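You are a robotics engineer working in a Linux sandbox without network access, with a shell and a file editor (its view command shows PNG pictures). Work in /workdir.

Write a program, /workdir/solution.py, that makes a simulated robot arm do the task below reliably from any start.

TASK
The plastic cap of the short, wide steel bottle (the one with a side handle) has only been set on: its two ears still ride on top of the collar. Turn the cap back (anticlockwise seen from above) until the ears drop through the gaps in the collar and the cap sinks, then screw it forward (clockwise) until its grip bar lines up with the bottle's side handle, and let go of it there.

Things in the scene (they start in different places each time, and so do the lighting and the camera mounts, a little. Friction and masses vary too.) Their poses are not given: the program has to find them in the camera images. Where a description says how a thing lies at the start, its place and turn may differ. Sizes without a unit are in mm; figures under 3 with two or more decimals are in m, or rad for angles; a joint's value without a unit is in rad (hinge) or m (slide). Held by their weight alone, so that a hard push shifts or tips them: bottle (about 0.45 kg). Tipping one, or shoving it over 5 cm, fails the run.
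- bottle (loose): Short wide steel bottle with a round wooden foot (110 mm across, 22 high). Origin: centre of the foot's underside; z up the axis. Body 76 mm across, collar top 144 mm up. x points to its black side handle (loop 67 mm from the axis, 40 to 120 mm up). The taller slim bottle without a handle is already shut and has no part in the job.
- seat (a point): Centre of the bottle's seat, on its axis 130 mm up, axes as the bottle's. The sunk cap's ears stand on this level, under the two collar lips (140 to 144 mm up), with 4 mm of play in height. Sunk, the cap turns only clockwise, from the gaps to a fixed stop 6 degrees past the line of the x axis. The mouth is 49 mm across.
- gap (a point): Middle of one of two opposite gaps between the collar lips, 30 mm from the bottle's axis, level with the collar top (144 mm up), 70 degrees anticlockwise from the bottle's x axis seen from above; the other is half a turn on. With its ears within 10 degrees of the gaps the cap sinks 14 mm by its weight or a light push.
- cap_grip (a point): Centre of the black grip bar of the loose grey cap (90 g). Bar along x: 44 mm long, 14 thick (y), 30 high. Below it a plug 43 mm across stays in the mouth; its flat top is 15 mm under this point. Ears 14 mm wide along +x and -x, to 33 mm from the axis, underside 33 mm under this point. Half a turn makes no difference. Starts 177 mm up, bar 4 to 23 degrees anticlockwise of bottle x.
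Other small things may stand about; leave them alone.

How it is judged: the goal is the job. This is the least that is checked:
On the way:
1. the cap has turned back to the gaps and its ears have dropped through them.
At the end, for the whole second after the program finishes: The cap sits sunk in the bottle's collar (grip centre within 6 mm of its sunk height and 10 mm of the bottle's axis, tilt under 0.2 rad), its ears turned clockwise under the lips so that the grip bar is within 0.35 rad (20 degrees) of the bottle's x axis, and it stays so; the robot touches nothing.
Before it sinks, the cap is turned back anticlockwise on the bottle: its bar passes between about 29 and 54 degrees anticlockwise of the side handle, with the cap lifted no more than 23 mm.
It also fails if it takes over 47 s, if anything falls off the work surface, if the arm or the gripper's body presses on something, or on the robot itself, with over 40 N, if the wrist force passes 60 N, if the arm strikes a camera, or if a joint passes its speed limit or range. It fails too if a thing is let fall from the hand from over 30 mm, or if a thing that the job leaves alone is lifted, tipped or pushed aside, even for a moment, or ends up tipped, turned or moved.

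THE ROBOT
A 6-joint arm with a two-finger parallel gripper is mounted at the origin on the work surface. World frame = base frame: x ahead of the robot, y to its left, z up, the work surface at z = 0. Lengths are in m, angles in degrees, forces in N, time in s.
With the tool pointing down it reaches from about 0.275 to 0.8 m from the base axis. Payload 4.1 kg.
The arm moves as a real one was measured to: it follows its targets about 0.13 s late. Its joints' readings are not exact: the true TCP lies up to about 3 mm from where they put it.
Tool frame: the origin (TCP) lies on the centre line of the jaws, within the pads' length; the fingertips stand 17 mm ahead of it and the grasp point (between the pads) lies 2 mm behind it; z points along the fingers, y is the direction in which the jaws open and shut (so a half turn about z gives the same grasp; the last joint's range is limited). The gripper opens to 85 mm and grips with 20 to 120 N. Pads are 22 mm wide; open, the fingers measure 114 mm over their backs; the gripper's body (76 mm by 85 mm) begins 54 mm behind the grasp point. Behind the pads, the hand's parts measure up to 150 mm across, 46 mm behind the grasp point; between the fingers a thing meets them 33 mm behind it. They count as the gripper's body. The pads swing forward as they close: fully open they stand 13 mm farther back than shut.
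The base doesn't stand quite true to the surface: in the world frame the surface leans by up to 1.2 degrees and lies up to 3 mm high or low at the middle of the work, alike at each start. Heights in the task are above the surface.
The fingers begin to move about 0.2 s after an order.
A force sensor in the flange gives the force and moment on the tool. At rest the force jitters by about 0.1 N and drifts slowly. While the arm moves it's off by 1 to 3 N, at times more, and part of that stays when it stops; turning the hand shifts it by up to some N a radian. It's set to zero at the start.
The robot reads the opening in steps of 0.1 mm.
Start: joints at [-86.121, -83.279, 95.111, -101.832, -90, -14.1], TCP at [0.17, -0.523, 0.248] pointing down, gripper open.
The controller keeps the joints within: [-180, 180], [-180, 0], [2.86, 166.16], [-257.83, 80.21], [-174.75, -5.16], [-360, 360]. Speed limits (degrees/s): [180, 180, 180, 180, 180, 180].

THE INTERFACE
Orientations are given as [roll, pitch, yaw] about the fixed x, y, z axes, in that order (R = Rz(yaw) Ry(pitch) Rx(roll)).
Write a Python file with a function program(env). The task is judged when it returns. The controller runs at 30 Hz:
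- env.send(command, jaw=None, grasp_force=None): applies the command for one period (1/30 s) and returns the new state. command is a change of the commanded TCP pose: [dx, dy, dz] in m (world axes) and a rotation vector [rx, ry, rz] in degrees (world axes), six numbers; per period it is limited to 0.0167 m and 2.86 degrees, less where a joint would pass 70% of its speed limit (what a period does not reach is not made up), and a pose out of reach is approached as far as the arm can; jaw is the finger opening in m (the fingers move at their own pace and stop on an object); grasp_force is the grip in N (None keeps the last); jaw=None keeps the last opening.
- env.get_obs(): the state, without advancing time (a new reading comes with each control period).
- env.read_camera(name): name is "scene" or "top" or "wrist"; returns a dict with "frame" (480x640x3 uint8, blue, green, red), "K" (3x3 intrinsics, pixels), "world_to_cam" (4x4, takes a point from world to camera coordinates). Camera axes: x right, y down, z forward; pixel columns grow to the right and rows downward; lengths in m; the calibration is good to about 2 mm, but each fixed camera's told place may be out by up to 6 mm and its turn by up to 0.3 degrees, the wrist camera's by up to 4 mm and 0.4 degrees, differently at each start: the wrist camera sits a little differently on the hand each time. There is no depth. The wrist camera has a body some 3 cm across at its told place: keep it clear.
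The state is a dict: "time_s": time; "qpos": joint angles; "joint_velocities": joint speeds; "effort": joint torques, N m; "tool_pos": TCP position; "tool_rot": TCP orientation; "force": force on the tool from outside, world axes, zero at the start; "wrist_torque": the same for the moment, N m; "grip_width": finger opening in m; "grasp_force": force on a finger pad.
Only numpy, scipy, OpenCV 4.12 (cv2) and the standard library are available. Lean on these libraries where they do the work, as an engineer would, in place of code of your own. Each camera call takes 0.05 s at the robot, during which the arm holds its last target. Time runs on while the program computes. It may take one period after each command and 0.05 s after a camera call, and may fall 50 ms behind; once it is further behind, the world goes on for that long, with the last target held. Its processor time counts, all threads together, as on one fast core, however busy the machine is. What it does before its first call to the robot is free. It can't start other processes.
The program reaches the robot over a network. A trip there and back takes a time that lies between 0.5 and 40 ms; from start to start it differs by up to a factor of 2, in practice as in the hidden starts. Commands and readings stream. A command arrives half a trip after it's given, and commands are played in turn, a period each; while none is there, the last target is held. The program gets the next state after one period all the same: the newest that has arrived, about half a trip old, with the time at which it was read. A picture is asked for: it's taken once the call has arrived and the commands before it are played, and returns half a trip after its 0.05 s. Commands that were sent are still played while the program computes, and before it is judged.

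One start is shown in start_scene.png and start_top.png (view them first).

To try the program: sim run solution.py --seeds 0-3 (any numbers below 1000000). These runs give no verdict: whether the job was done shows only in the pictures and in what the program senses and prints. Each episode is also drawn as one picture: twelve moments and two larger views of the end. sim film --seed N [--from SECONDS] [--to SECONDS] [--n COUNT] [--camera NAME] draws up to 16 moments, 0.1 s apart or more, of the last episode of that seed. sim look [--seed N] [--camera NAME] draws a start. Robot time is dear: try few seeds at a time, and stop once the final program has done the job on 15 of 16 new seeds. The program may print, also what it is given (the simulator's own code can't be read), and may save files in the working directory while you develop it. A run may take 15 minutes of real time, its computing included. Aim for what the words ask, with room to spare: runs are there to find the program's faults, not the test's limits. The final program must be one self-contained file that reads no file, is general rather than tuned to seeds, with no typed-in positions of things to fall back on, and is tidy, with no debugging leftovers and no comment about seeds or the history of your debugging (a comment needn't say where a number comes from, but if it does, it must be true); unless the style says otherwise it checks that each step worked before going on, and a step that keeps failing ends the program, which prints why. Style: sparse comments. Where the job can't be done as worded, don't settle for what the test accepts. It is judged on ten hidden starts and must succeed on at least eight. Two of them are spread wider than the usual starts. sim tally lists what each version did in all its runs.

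View /workdir/start_scene.png

View /workdir/start_top.png

```bash
cd /workdir; ls -la; sim --help; sim run --help; sim film --help; sim look --help; nproc; python3 -c "import cv2, scipy; print(cv2.__version__, scipy.__version__)"
```

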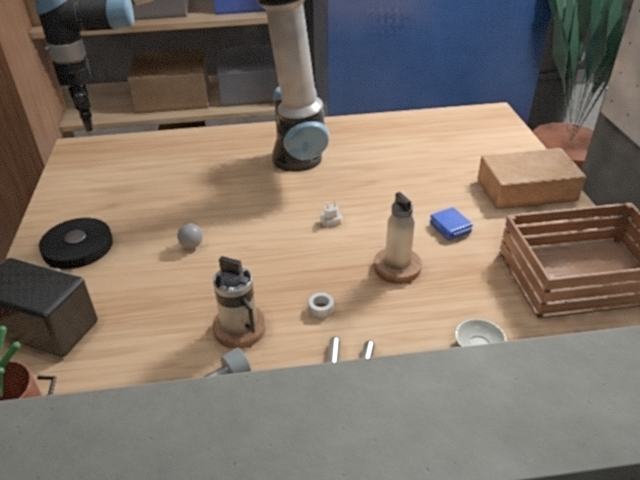

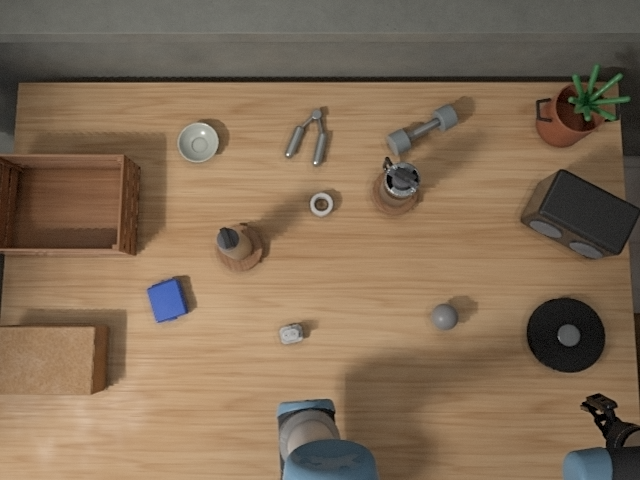

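```text
total 776
drwxr-xr-x  3 agent agent   4096 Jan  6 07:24 .
drwxr-xr-x 23 root  root    4096 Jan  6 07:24 ..
drwxr-xr-x  2 agent agent   4096 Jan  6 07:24 pics
-rw-r--r--  1 agent agent 397572 Jan  1  1970 start_scene.png
-rw-r--r--  1 agent agent 380302 Jan  1  1970 start_top.png
usage: sim [-h] {run,look,film,tally} ...

positional arguments:
  {run,look,film,tally}

options:
  -h, --help            show this help message and exit
usage: sim run [-h] [--seeds SEEDS] [--film] program

positional arguments:
  program

options:
  -h, --help     show this help message and exit
  --seeds SEEDS
  --film
usage: sim film [-h] [--seed SEED] [--from START] [--to STOP] [--n N]
                [--camera CAMERA]

options:
  -h, --help       show this help message and exit
  --seed SEED
  --from START
  --to STOP
  --n N
  --camera CAMERA
usage: sim look [-h] [--seed SEED] [--camera CAMERA]

options:
  -h, --help       show this help message and exit
  --seed SEED
  --camera CAMERA
4
4.12.0 1.16.1
```

```bash
cd /workdir; ls pics; for s in 0 1 2 3; do sim look --seed $s; done; sim look --seed 0 --camera wrist; ls pics; sim tally
```

```bash
cd /workdir; python3 -c "
import cv2,numpy as np
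a=cv2.imread('start_scene.png')[240:360,180:300];b=cv2.imread('start_top.png')[130:250,340:460]
cv2.imwrite('z.png',cv2.resize(np.hstack([a,b]),None,fx=6,fy=6,interpolation=cv2.INTER_CUBIC))"
```

View /workdir/z.png

```text
picture: /workdir/pics/look_1.png
picture: /workdir/pics/look_2.png
picture: /workdir/pics/look_3.png
picture: /workdir/pics/look_4.png
picture: /workdir/pics/look_5.png
look_1.png
look_2.png
look_3.png
look_4.png
look_5.png
no runs yet
```

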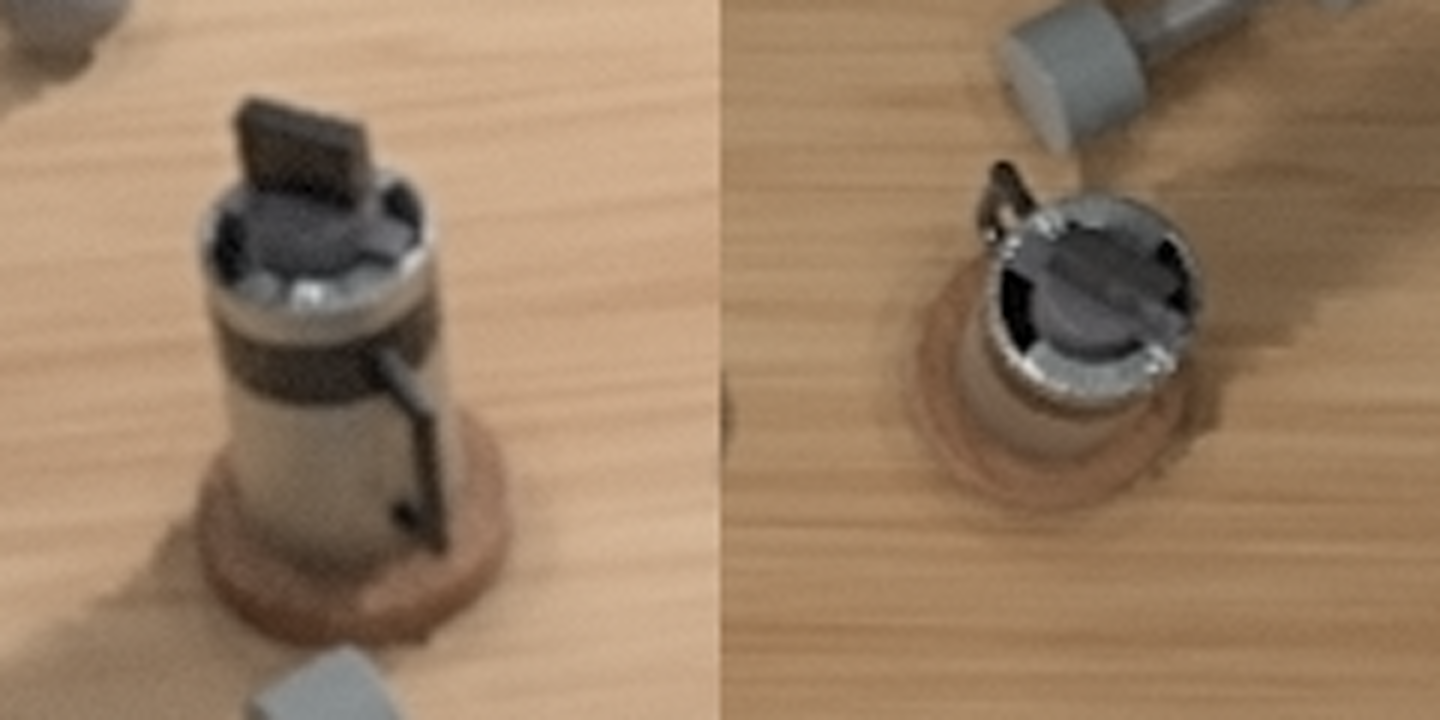

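```bash
cd /workdir; python3 -c "
import cv2,numpy as np
for i in range(1,6): print(cv2.imread(f'pics/look_{i}.png').shape)"
```

View /workdir/pics/look_1.png

View /workdir/pics/look_2.png

View /workdir/pics/look_5.png

```text
(480, 640, 3)
(480, 640, 3)
(480, 640, 3)
(480, 640, 3)
(480, 640, 3)
```

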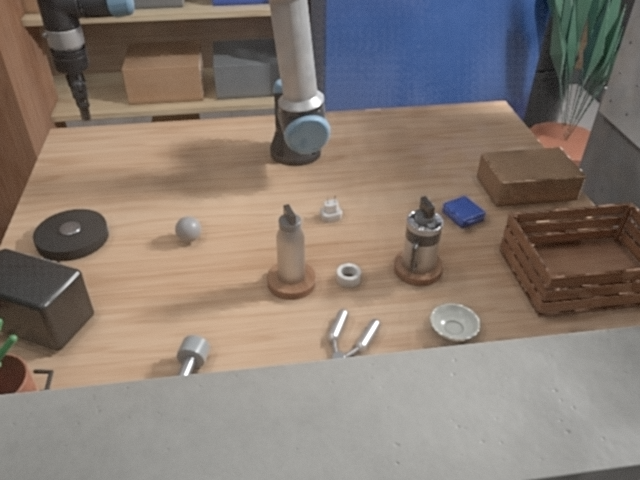

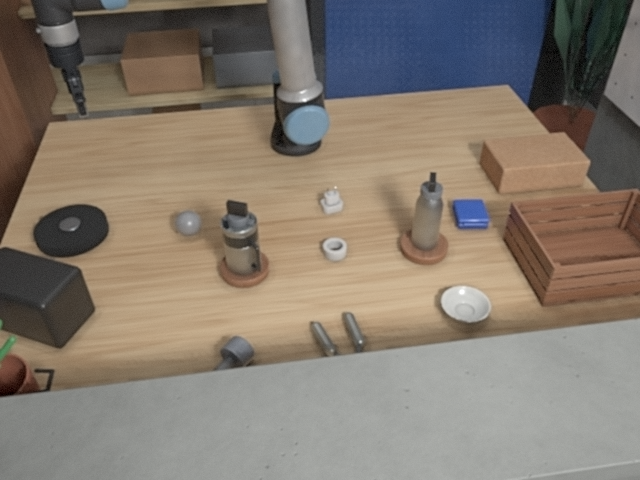

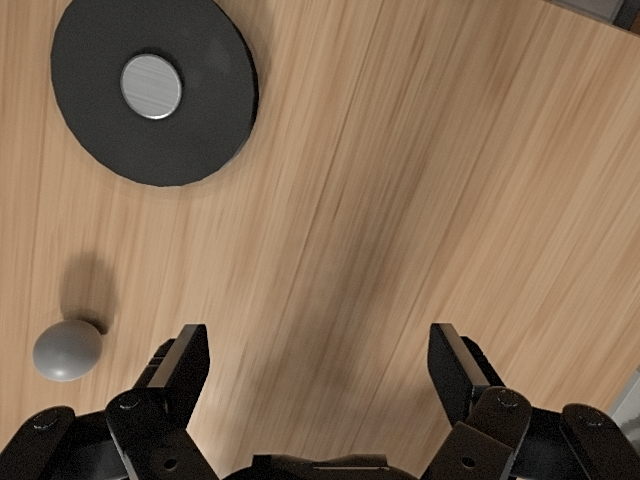

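```bash
cd /workdir; mkdir -p data; cat > cap.py <<'E'
import pickle, time, os, numpy as np
def program(env):
    o=env.get_obs()
    d={n:env.read_camera(n) for n in ("scene","top","wrist")}
    d['obs']=o
    np.set_printoptions(precision=4,suppress=True)
    k=len(os.listdir('/workdir/data'))
    pickle.dump(d,open(f'/workdir/data/s_{time.time():.3f}_{os.getpid()}.pkl','wb'))
    print(o)
    for n in ("scene","top","wrist"):
        print(n,d[n]['K'],np.linalg.inv(d[n]['world_to_cam']))
E
sim run cap.py --seeds 0-1; ls data pics
```

```text
seed 0: ran (1.47 s)
  peaks (forces smoothed over 0.04 s; joint_speed as a share of its limit): {'wrist_N': 0.02, 'joint_speed': 0.0}
  printed:
    {'time_s': 0.0, 'qpos': array([ -86.1217,  -83.2794,   95.1115, -101.8316,  -90.0002,  -14.1009]), 'joint_velocities': array([ 0.0639, -0.052 , -0.1122, -0.1159, -0.1062, -0.0343]), 'effort': array([ -0.0904, -27.585 , -22.7452,  -2.536 ,   0.0055,   0.0014]), 'tool_pos': array([ 0.1698, -0.5231,  0.2483]), 'tool_rot': array([179.9999,   0.0005, -72.0208]), 'force': array([0., 0., 0.]), 'wrist_torque': array([-0.    , -0.0006,  0.0004]), 'grasp_force': 0.0, 'grip_width': 0.085396}
    scene [[594.0572   0.     315.5929]
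     [  0.     594.0572 237.5127]
     [  0.       0.       1.    ]] [[ 0.1399  0.6187 -0.773   1.5249]
     [ 0.99   -0.0741  0.1199 -0.1688]
     [ 0.0169 -0.7821 -0.6229  0.9097]
     [ 0.      0.      0.      1.    ]]
    top [[540.9085   0.     317.0901]
     [  0.     540.9085 240.2643]
     [  0.       0.       1.    ]] [[ 0.011  -0.9907  0.1358  0.3954]
     [-0.9999 -0.0095  0.0119 -0.0271]
     [-0.0105 -0.136  -0.9907  1.271 ]
     [ 0.      0.      0.      1.    ]]
    wrist [[384.9925   0.     318.7593]
     [  0.     384.9925 239.6634]
     [  0.       0.       1.    ]] [[-0.9509 -0.2924 -0.1015  0.194 ]
     [-0.3095  0.898   0.3127 -0.6042]
     [-0.0003  0.3288 -0.9444  0.3743]
     [ 0.      0.      0.      1.    ]]
seed 1: ran (1.47 s)
  peaks (forces smoothed over 0.04 s; joint_speed as a share of its limit): {'wrist_N': 0.02, 'joint_speed': 0.0}
  printed:
    {'time_s': 0.0, 'qpos': array([ -86.1211,  -83.2794,   95.1108, -101.8322,  -90.0002,  -14.1003]), 'joint_velocities': array([-0.0522,  0.0298, -0.0875, -0.053 ,  0.2168,  0.1122]), 'effort': array([ -0.0897, -27.5897, -22.7434,  -2.5355,   0.0095,   0.0033]), 'tool_pos': array([ 0.1698, -0.5231,  0.2483]), 'tool_rot': array([179.9996,  -0.0008, -72.0208]), 'force': array([0., 0., 0.]), 'wrist_torque': array([0.0074, 0.0049, 0.0028]), 'grasp_force': 0.0, 'grip_width': 0.085396}
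    scene [[594.0572   0.     315.5929]
     [  0.     594.0572 237.5127]
     [  0.       0.       1.    ]] [[ 0.1392  0.6393 -0.7562  1.5091]
     [ 0.9903 -0.0936  0.1031 -0.1481]
     [-0.0049 -0.7632 -0.6461  0.9104]
     [ 0.      0.      0.      1.    ]]
    top [[540.9085   0.     317.0901]
     [  0.     540.9085 240.2643]
     [  0.       0.       1.    ]] [[ 0.0143 -0.99    0.1403  0.3947]
     [-0.9998 -0.0163 -0.0134 -0.0062]
     [ 0.0156 -0.1401 -0.99    1.2531]
     [ 0.      0.      0.      1.    ]]
    wrist [[384.9925   0.     318.7593]
     [  0.     384.9925 239.6634]
     [  0.       0.       1.    ]] [[-0.9509 -0.2924 -0.1015  0.194 ]
     [-0.3095  0.898   0.3127 -0.6042]
     [-0.0003  0.3288 -0.9444  0.3743]
     [ 0.      0.      0.      1.    ]]
2 run
data:
s_1799220340.140_1211.pkl
s_1799220340.158_1214.pkl

pics:
look_1.png
look_2.png
look_3.png
look_4.png
look_5.png
```

```bash
cd /workdir; rm data/*; sed -i '/print/d;/for n in ("scene","top","wrist"):$/d' cap.py; cat cap.py; sim run cap.py --seeds 0-11 | tail -3; python3 -c "
import cv2,numpy as np,pickle,glob
D=[pickle.load(open(f,'rb')) for f in sorted(glob.glob('data/s_*'))]
t=[d['top']['frame'][60:380,80:560] for d in D]
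cv2.imwrite('z.png',np.vstack([np.hstack(t[i:i+4]) for i in range(0,12,4)]))
t=[d['scene']['frame'][110:400,100:580] for d in D]
cv2.imwrite('z2.png',np.vstack([np.hstack(t[i:i+4]) for i in range(0,12,4)]))"
```

View /workdir/z.png

View /workdir/z2.png

```text
import pickle, time, os, numpy as np
def program(env):
    o=env.get_obs()
    d={n:env.read_camera(n) for n in ("scene","top","wrist")}
    d['obs']=o
    k=len(os.listdir('/workdir/data'))
    pickle.dump(d,open(f'/workdir/data/s_{time.time():.3f}_{os.getpid()}.pkl','wb'))
seed 11: ran (1.48 s)
  peaks (forces smoothed over 0.04 s; joint_speed as a share of its limit): {'wrist_N': 0.02, 'joint_speed': 0.0}
12 run
```

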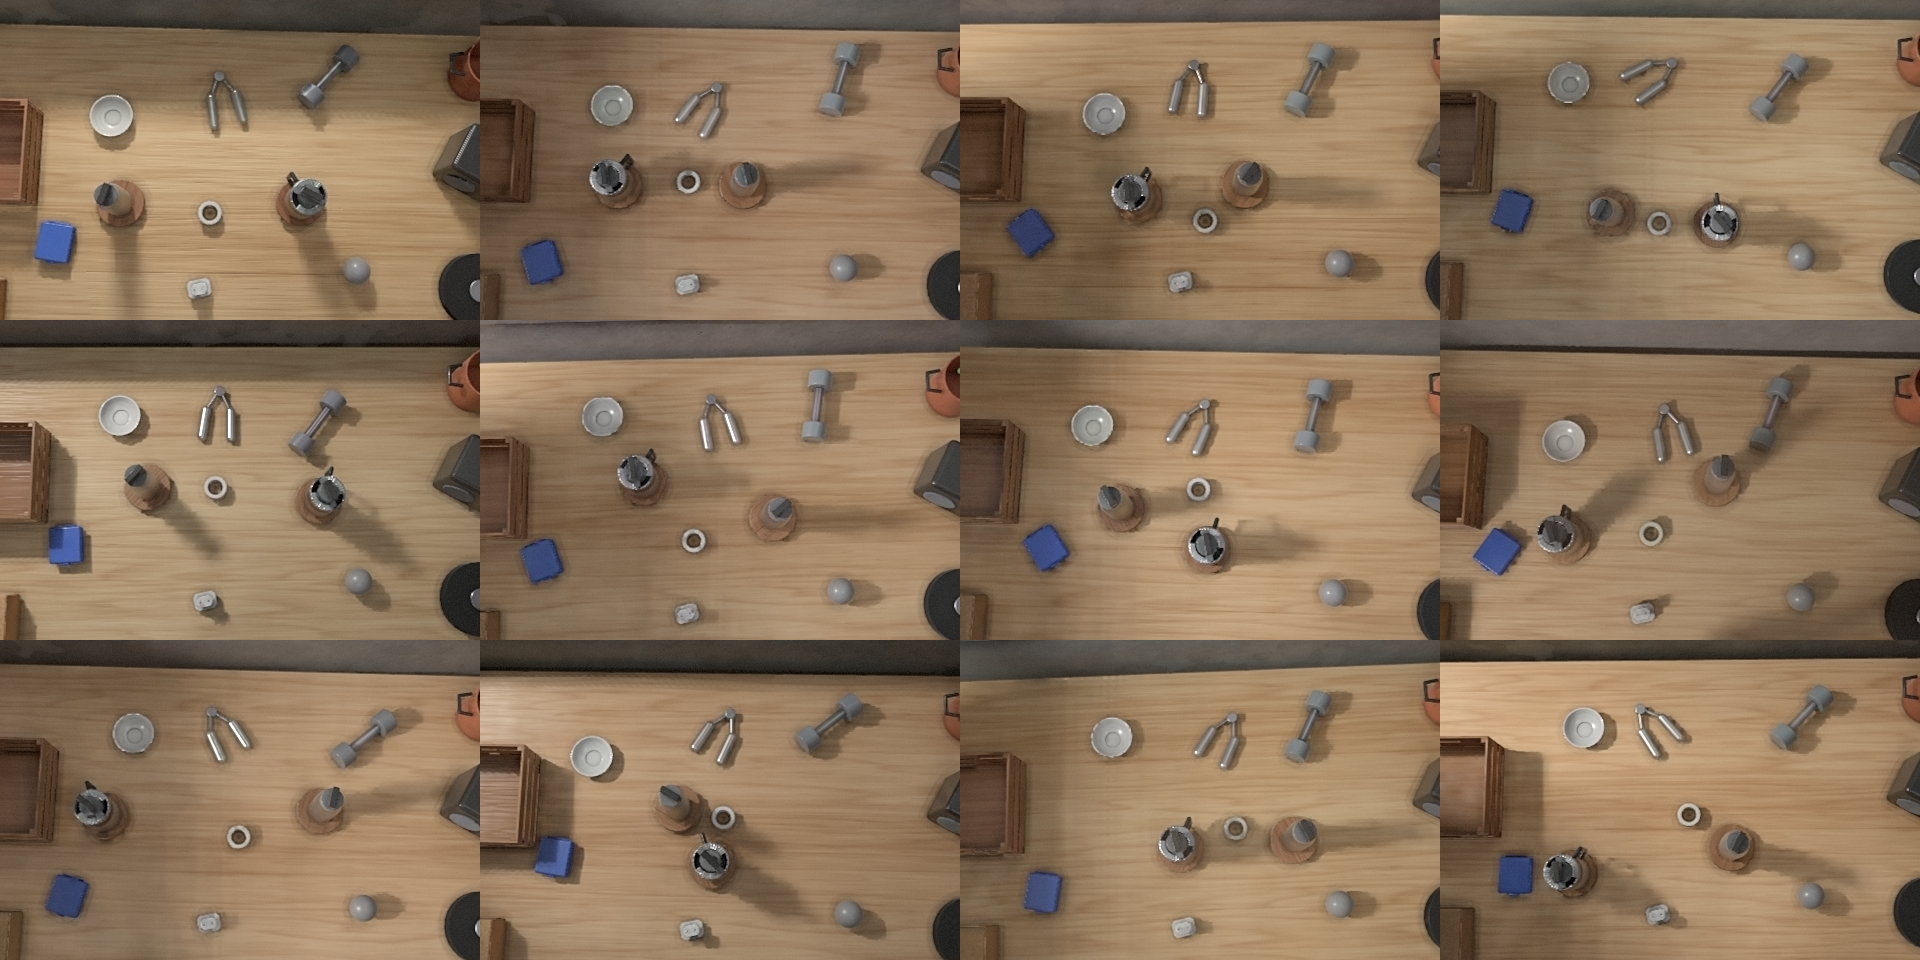

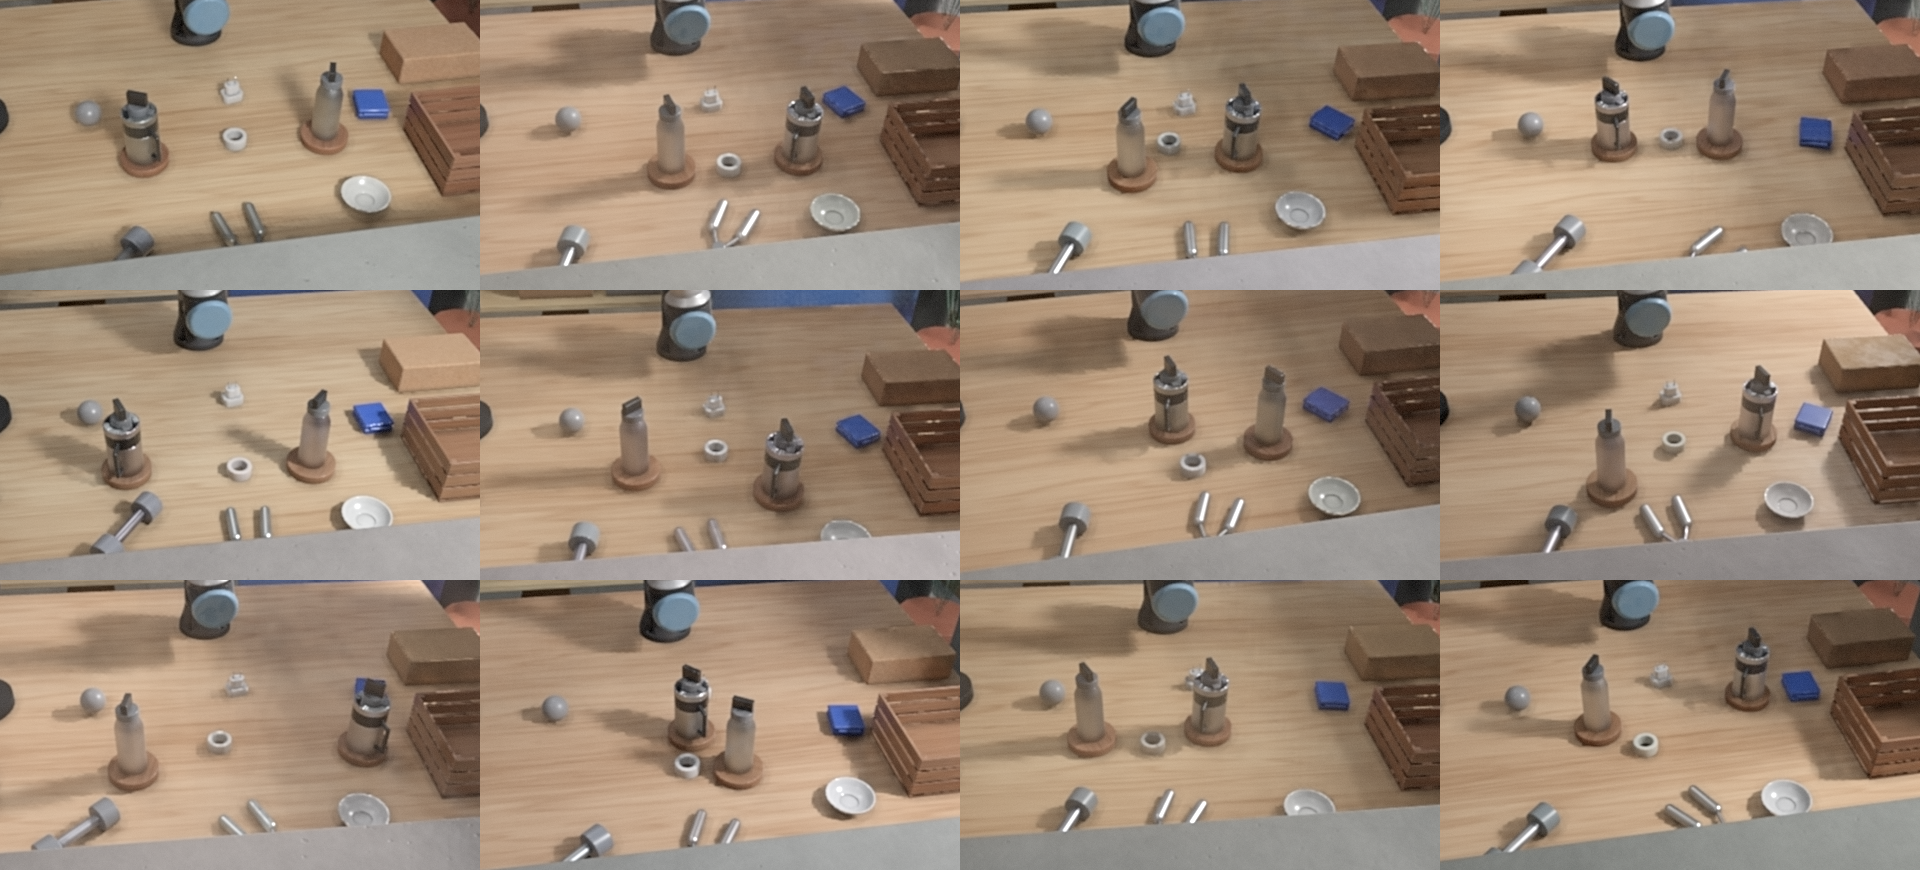

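```bash
cd /workdir; cat > coarse.py <<'E'
import numpy as np, cv2
def project(shot, pts):
    T=shot["world_to_cam"]; p=(pts@T[:3,:3].T+T[:3,3])@shot["K"].T
    return p[...,:2]/p[...,2:]
def sample(img, uv):
    uv=uv.astype(np.float32)
    return cv2.remap(img,uv[...,0],uv[...,1],cv2.INTER_LINEAR,borderMode=cv2.BORDER_REPLICATE)
def find_bottles(top, scene):
    cell=0.003
    gx,gy=np.meshgrid(np.arange(0.15,0.9,cell),np.arange(-0.65,0.65,cell),indexing="ij")
    def level(shot,img,z): return sample(img,project(shot,np.dstack([gx,gy,np.full_like(gx,z)])))
    def ring(m,r0,r1):
        n=int(r1/cell)+1; r=np.hypot(*np.mgrid[-n:n+1,-n:n+1])*cell
        k=((r>=r0)&(r<=r1)).astype(np.float32)
        return cv2.filter2D(m,-1,k/k.sum())
    def cues(shot):
        f=cv2.GaussianBlur(shot["frame"],(0,0),0.8).astype(np.float32)
        warm=(f[...,2]-f[...,0])/(f.sum(2)+30); v=f.mean(2)
        grey=np.clip(1.5-1.5*warm/np.median(level(shot,warm,0)),0,1)
        dark=np.clip(1.6-1.6*v/np.median(level(shot,v,0)),0,1)
        return grey,dark
    g,d=cues(top); g=level(top,g,.144); d=level(top,d,.144)
    s1=np.clip(ring(g,.024,.036)-ring(g,.043,.055),0,1)
    s2=ring(d,0,.03)
    g,d=cues(scene)
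    s3=ring(level(scene,g,.144),0,.034)*ring(level(scene,d,.170),0,.015)
    score=s1*s2*np.sqrt(s3)
    out=[]
    for _ in range(3):
        i=np.unravel_index(score.argmax(),score.shape)
        out.append((gx[i],gy[i],score[i],s1[i],s2[i],s3[i]))
        score[np.hypot(gx-gx[i],gy-gy[i])<.06]=0
    return out
if __name__=="__main__":
    import pickle,glob,time
    np.set_printoptions(precision=3,suppress=True,linewidth=200)
    for f in sorted(glob.glob('data/s_*')):
        d=pickle.load(open(f,'rb')); t=time.time(); o=find_bottles(d['top'],d['scene']); print(np.array(o[:2]).ravel(),round(time.time()-t,2))
E
python3 coarse.py
```

```text
[ 0.15  -0.422    nan  0.     0.    -0.     0.15  -0.341    nan  0.007  0.    -0.   ] 0.34
[ 0.15  -0.617    nan  0.116  0.794 -0.     0.15  -0.545    nan  0.     0.164 -0.   ] 0.31
[ 0.15  -0.596    nan  0.     0.802 -0.     0.15  -0.536    nan  0.     0.    -0.   ] 0.25
[ 0.15  -0.596    nan  0.244  0.743 -0.     0.15  -0.515    nan  0.     0.008 -0.   ] 0.27
[ 0.15  -0.596    nan  0.173  0.908 -0.     0.15  -0.215    nan  0.     0.111 -0.   ] 0.28
[ 0.15  -0.587    nan  0.18   0.774 -0.     0.15  -0.446    nan  0.005  0.    -0.   ] 0.29
[ 0.15  -0.614    nan  0.228  0.921 -0.     0.15  -0.368    nan  0.011  0.183 -0.   ] 0.27
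[ 0.15  -0.632    nan  0.     0.745 -0.     0.15  -0.521    nan  0.     0.096 -0.   ] 0.29
[ 0.15  -0.611    nan  0.106  0.913 -0.     0.15  -0.551    nan  0.     0.062 -0.   ] 0.34
[ 0.15  -0.191    nan  0.049  0.016 -0.     0.15  -0.125    nan  0.009  0.047 -0.   ] 0.25
[ 0.15  -0.239    nan  0.     0.478 -0.     0.15  -0.113    nan  0.     0.492 -0.   ] 0.29
[ 0.15  -0.632    nan  0.     0.397 -0.     0.15  -0.536    nan  0.     0.054 -0.   ] 0.31
/workdir/coarse.py:27: RuntimeWarning: invalid value encountered in sqrt
  score=s1*s2*np.sqrt(s3)
```

```bash
cd /workdir; sed -i 's/np.sqrt(s3)/np.sqrt(np.clip(s3,0,1))/' coarse.py; python3 coarse.py
```

```text
[ 0.522 -0.17   0.516  0.921  0.638  0.769  0.645 -0.533  0.353  0.419  0.853  0.974] 0.31
[ 0.555  0.217  0.475  0.942  0.534  0.893  0.645 -0.545  0.301  0.392  0.83   0.854] 0.28
[ 0.519  0.151  0.507  0.917  0.58   0.909  0.648 -0.542  0.309  0.371  0.906  0.843] 0.25
[ 0.444 -0.11   0.378  0.946  0.418  0.913  0.645 -0.548  0.347  0.404  0.871  0.973] 0.31
[ 0.561 -0.218  0.493  0.899  0.63   0.756  0.639 -0.542  0.372  0.427  0.874  0.998] 0.33
[ 0.633  0.148  0.414  0.921  0.507  0.787  0.639 -0.539  0.24   0.357  0.752  0.796] 0.3
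[ 0.462 -0.017  0.388  0.903  0.497  0.747  0.645 -0.542  0.346  0.4    0.911  0.899] 0.29
[ 0.642 -0.548  0.403  0.407  0.991  1.     0.492  0.226  0.397  0.819  0.585  0.686] 0.27
[ 0.573  0.301  0.508  0.938  0.583  0.86   0.642 -0.548  0.277  0.375  0.83   0.791] 0.32
[ 0.48   0.01   0.574  0.963  0.617  0.934  0.645 -0.539  0.345  0.415  0.858  0.941] 0.32
[ 0.639 -0.539  0.371  0.422  0.933  0.885  0.507  0.058  0.279  0.858  0.42   0.599] 0.29
[ 0.417  0.247  0.596  0.838  0.733  0.941  0.636 -0.542  0.359  0.365  0.992  0.983] 0.3
```

```bash
cd /workdir; sed -i 's/score=s1\*s2\*np/score=s1**2*np.minimum(s2,.45)*np/' coarse.py; python3 coarse.py
cat > cap2.py <<'E'
import pickle, time, os, numpy as np
from scipy.spatial.transform import Rotation as Rot
E
sed '/^if __name__/,$d' coarse.py >> cap2.py
cat >> cap2.py <<'E'
class Arm:
    def __init__(s,env):
        s.env=env; s.o=env.get_obs(); s.p=np.array(s.o['tool_pos']); s.R=Rot.from_euler('xyz',s.o['tool_rot'],degrees=True)
    def step(s,p,R,**k):
        s.o=s.env.send(np.r_[p-s.p,(R*s.R.inv()).as_rotvec(degrees=True)],**k); s.p,s.R=p,R
    def move(s,p,yaw,v=.25,w=55):
        p=np.array(p);R=Rot.from_euler('xyz',[180,0,yaw],degrees=True); p0,R0=s.p,s.R; rv=(R*R0.inv()).as_rotvec(degrees=True)
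        n=int(30*max(np.linalg.norm(p-p0)/v,np.linalg.norm(rv)/w,.4))+1
        for i in range(1,n+1):
            a=(1-np.cos(np.pi*i/n))/2
            s.step(p0+a*(p-p0),Rot.from_rotvec(a*rv,degrees=True)*R0)
    def wait(s,t,**k):
        for _ in range(int(t*30)): s.step(s.p,s.R,**k)
def program(env):
    np.set_printoptions(precision=4,suppress=True)
    d={n:env.read_camera(n) for n in ("scene","top")}
    x,y=find_bottles(d['top'],d['scene'])[0][:2]
    a=Arm(env); a.move(a.p+[0,0,.07],-72)
    V=[]
    for z,yaw in [(.30,-90),(.25,-90),(.25,0),(.25,90),(.22,90),(.22,0)]:
        a.move([x,y,z],yaw); a.wait(.5)
        s=env.read_camera('wrist'); s['obs']=a.o; V.append(s); print(a.o['time_s'],a.o['tool_pos']-a.p,a.o['tool_rot'],a.o['qpos'],a.o['force'])
    d['views']=V; d['xy']=(x,y)
    pickle.dump(d,open(f'/workdir/data/w_{x:.3f}_{y:.3f}.pkl','wb'))
E
sim run cap2.py --seeds 0-1;  python3 -c "
import cv2,numpy as np,pickle,glob
D=[pickle.load(open(f,'rb')) for f in sorted(glob.glob('data/w_*'))]
t=[v['frame'] for v in D[0]['views']]
cv2.imwrite('z.png',np.vstack([np.hstack(t[i:i+3]) for i in range(0,6,3)]))
t=[v['frame'] for v in D[1]['views']]
cv2.imwrite('z2.png',np.vstack([np.hstack(t[i:i+3]) for i in range(0,6,3)]))"
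```

View /workdir/z.png

View /workdir/z2.png

```text
[ 0.522 -0.17   0.335  0.921  0.638  0.769  0.645 -0.53   0.079  0.424  0.831  0.956] 0.31
[ 0.555  0.217  0.378  0.942  0.534  0.893  0.645 -0.545  0.064  0.392  0.83   0.854] 0.27
[ 0.519  0.151  0.361  0.917  0.58   0.909  0.648 -0.542  0.057  0.371  0.906  0.843] 0.27
[ 0.444 -0.11   0.358  0.946  0.418  0.913  0.645 -0.548  0.072  0.404  0.871  0.973] 0.27
[ 0.561 -0.218  0.316  0.899  0.63   0.756  0.639 -0.542  0.082  0.427  0.874  0.998] 0.27
[ 0.633  0.148  0.339  0.921  0.507  0.787  0.573 -0.5    0.052  0.428  0.579  0.399] 0.28
[ 0.459 -0.017  0.322  0.919  0.495  0.717  0.645 -0.542  0.068  0.4    0.911  0.899] 0.28
[ 0.489  0.226  0.26   0.835  0.574  0.683  0.642 -0.545  0.075  0.408  0.987  1.   ] 0.26
[ 0.573  0.301  0.367  0.938  0.583  0.86   0.573 -0.506  0.063  0.431  0.498  0.574] 0.31
[ 0.48   0.013  0.413  0.975  0.608  0.935  0.645 -0.539  0.075  0.415  0.858  0.941] 0.28
[ 0.507  0.058  0.239  0.858  0.42   0.599  0.639 -0.539  0.076  0.422  0.933  0.885] 0.29
[ 0.417  0.25   0.318  0.865  0.726  0.893  0.573 -0.503  0.066  0.443  0.848  0.565] 0.33
seed 0: ran (14.45 s)
  peaks (forces smoothed over 0.04 s; joint_speed as a share of its limit): {'wrist_N': 1.53, 'joint_speed': 0.46}
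  printed:
    4.4167 [ 0. -0. -0.] [179.9996  -0.0003 -89.9995] [  8.3599 -77.8732  81.1074 -93.2338 -90.0002  98.3594] [ 1.4975 -0.0057 -0.3112]
    5.4167 [0. 0. 0.] [179.9988   0.0003 -89.9995] [   8.3599  -77.0681   87.4762 -100.407   -89.9995   98.3594] [ 1.1037 -0.7289  0.2648]
    7.65 [0. 0. 0.] [-179.9995   -0.0001    0.    ] [   8.3606  -77.0688   87.4769 -100.4083  -89.9995    8.3606] [-5.844  -3.1822 -0.1416]
    9.875 [ 0. -0. -0.] [-179.9996    0.0003   89.9988] [   8.3599  -77.0688   87.4776 -100.4083  -90.0002  -81.6389] [ -4.2172 -11.1375  -0.1393]
    10.8667 [-0.  0. -0.] [-179.9988   -0.0003   90.0009] [   8.3606  -76.1901   90.8658 -104.6746  -89.9995  -81.6403] [ -4.0161 -10.4518   0.42  ]
    13.0917 [ 0. -0. -0.] [179.9997   0.0004   0.0014] [   8.3599  -76.1901   90.8665 -104.676   -90.0002    8.3585] [-6.1547 -2.3847  0.1704]
seed 1: ran (13.07 s)
  peaks (forces smoothed over 0.04 s; joint_speed as a share of its limit): {'wrist_N': 1.54, 'joint_speed': 0.46}
  printed:
    3.0417 [ 0.  0. -0.] [-179.9999   -0.0003  -89.9988] [-32.1663 -84.396   88.7227 -94.327  -90.0002  57.8325] [-1.7306 -0.192  -0.6506]
    4.0333 [0. 0. 0.] [179.9995   0.0001 -89.9988] [ -32.1663  -83.4616   95.0633 -101.6012  -90.0002   57.8325] [-1.1013  0.0876 -0.2814]
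    6.2667 [ 0.  0. -0.] [179.9997  -0.0001  -0.    ] [ -32.1663  -83.4616   95.064  -101.6026  -90.0002  -32.1663] [0.6097 5.1052 0.3413]
    8.4917 [ 0.  0. -0.] [179.9996  -0.0003  89.9995] [ -32.1663  -83.4616   95.064  -101.6026  -89.9995 -122.1658] [-3.0806  7.5467  0.7346]
    9.4833 [ 0.  0. -0.] [-179.9995   -0.0001   90.0009] [ -32.1663  -82.4908   98.4763 -105.985   -90.0002 -122.1672] [-3.3831  7.3245  1.0469]
    11.7083 [ 0.  0. -0.] [-179.999     0.0007    0.0021] [ -32.1663  -82.4901   98.477  -105.9857  -89.9995  -32.1684] [2.168  4.52   0.3544]
seed 0 drawn, picture: /workdir/pics/film_16_0.png
seed 1 drawn, picture: /workdir/pics/film_16_1.png
2 run
```

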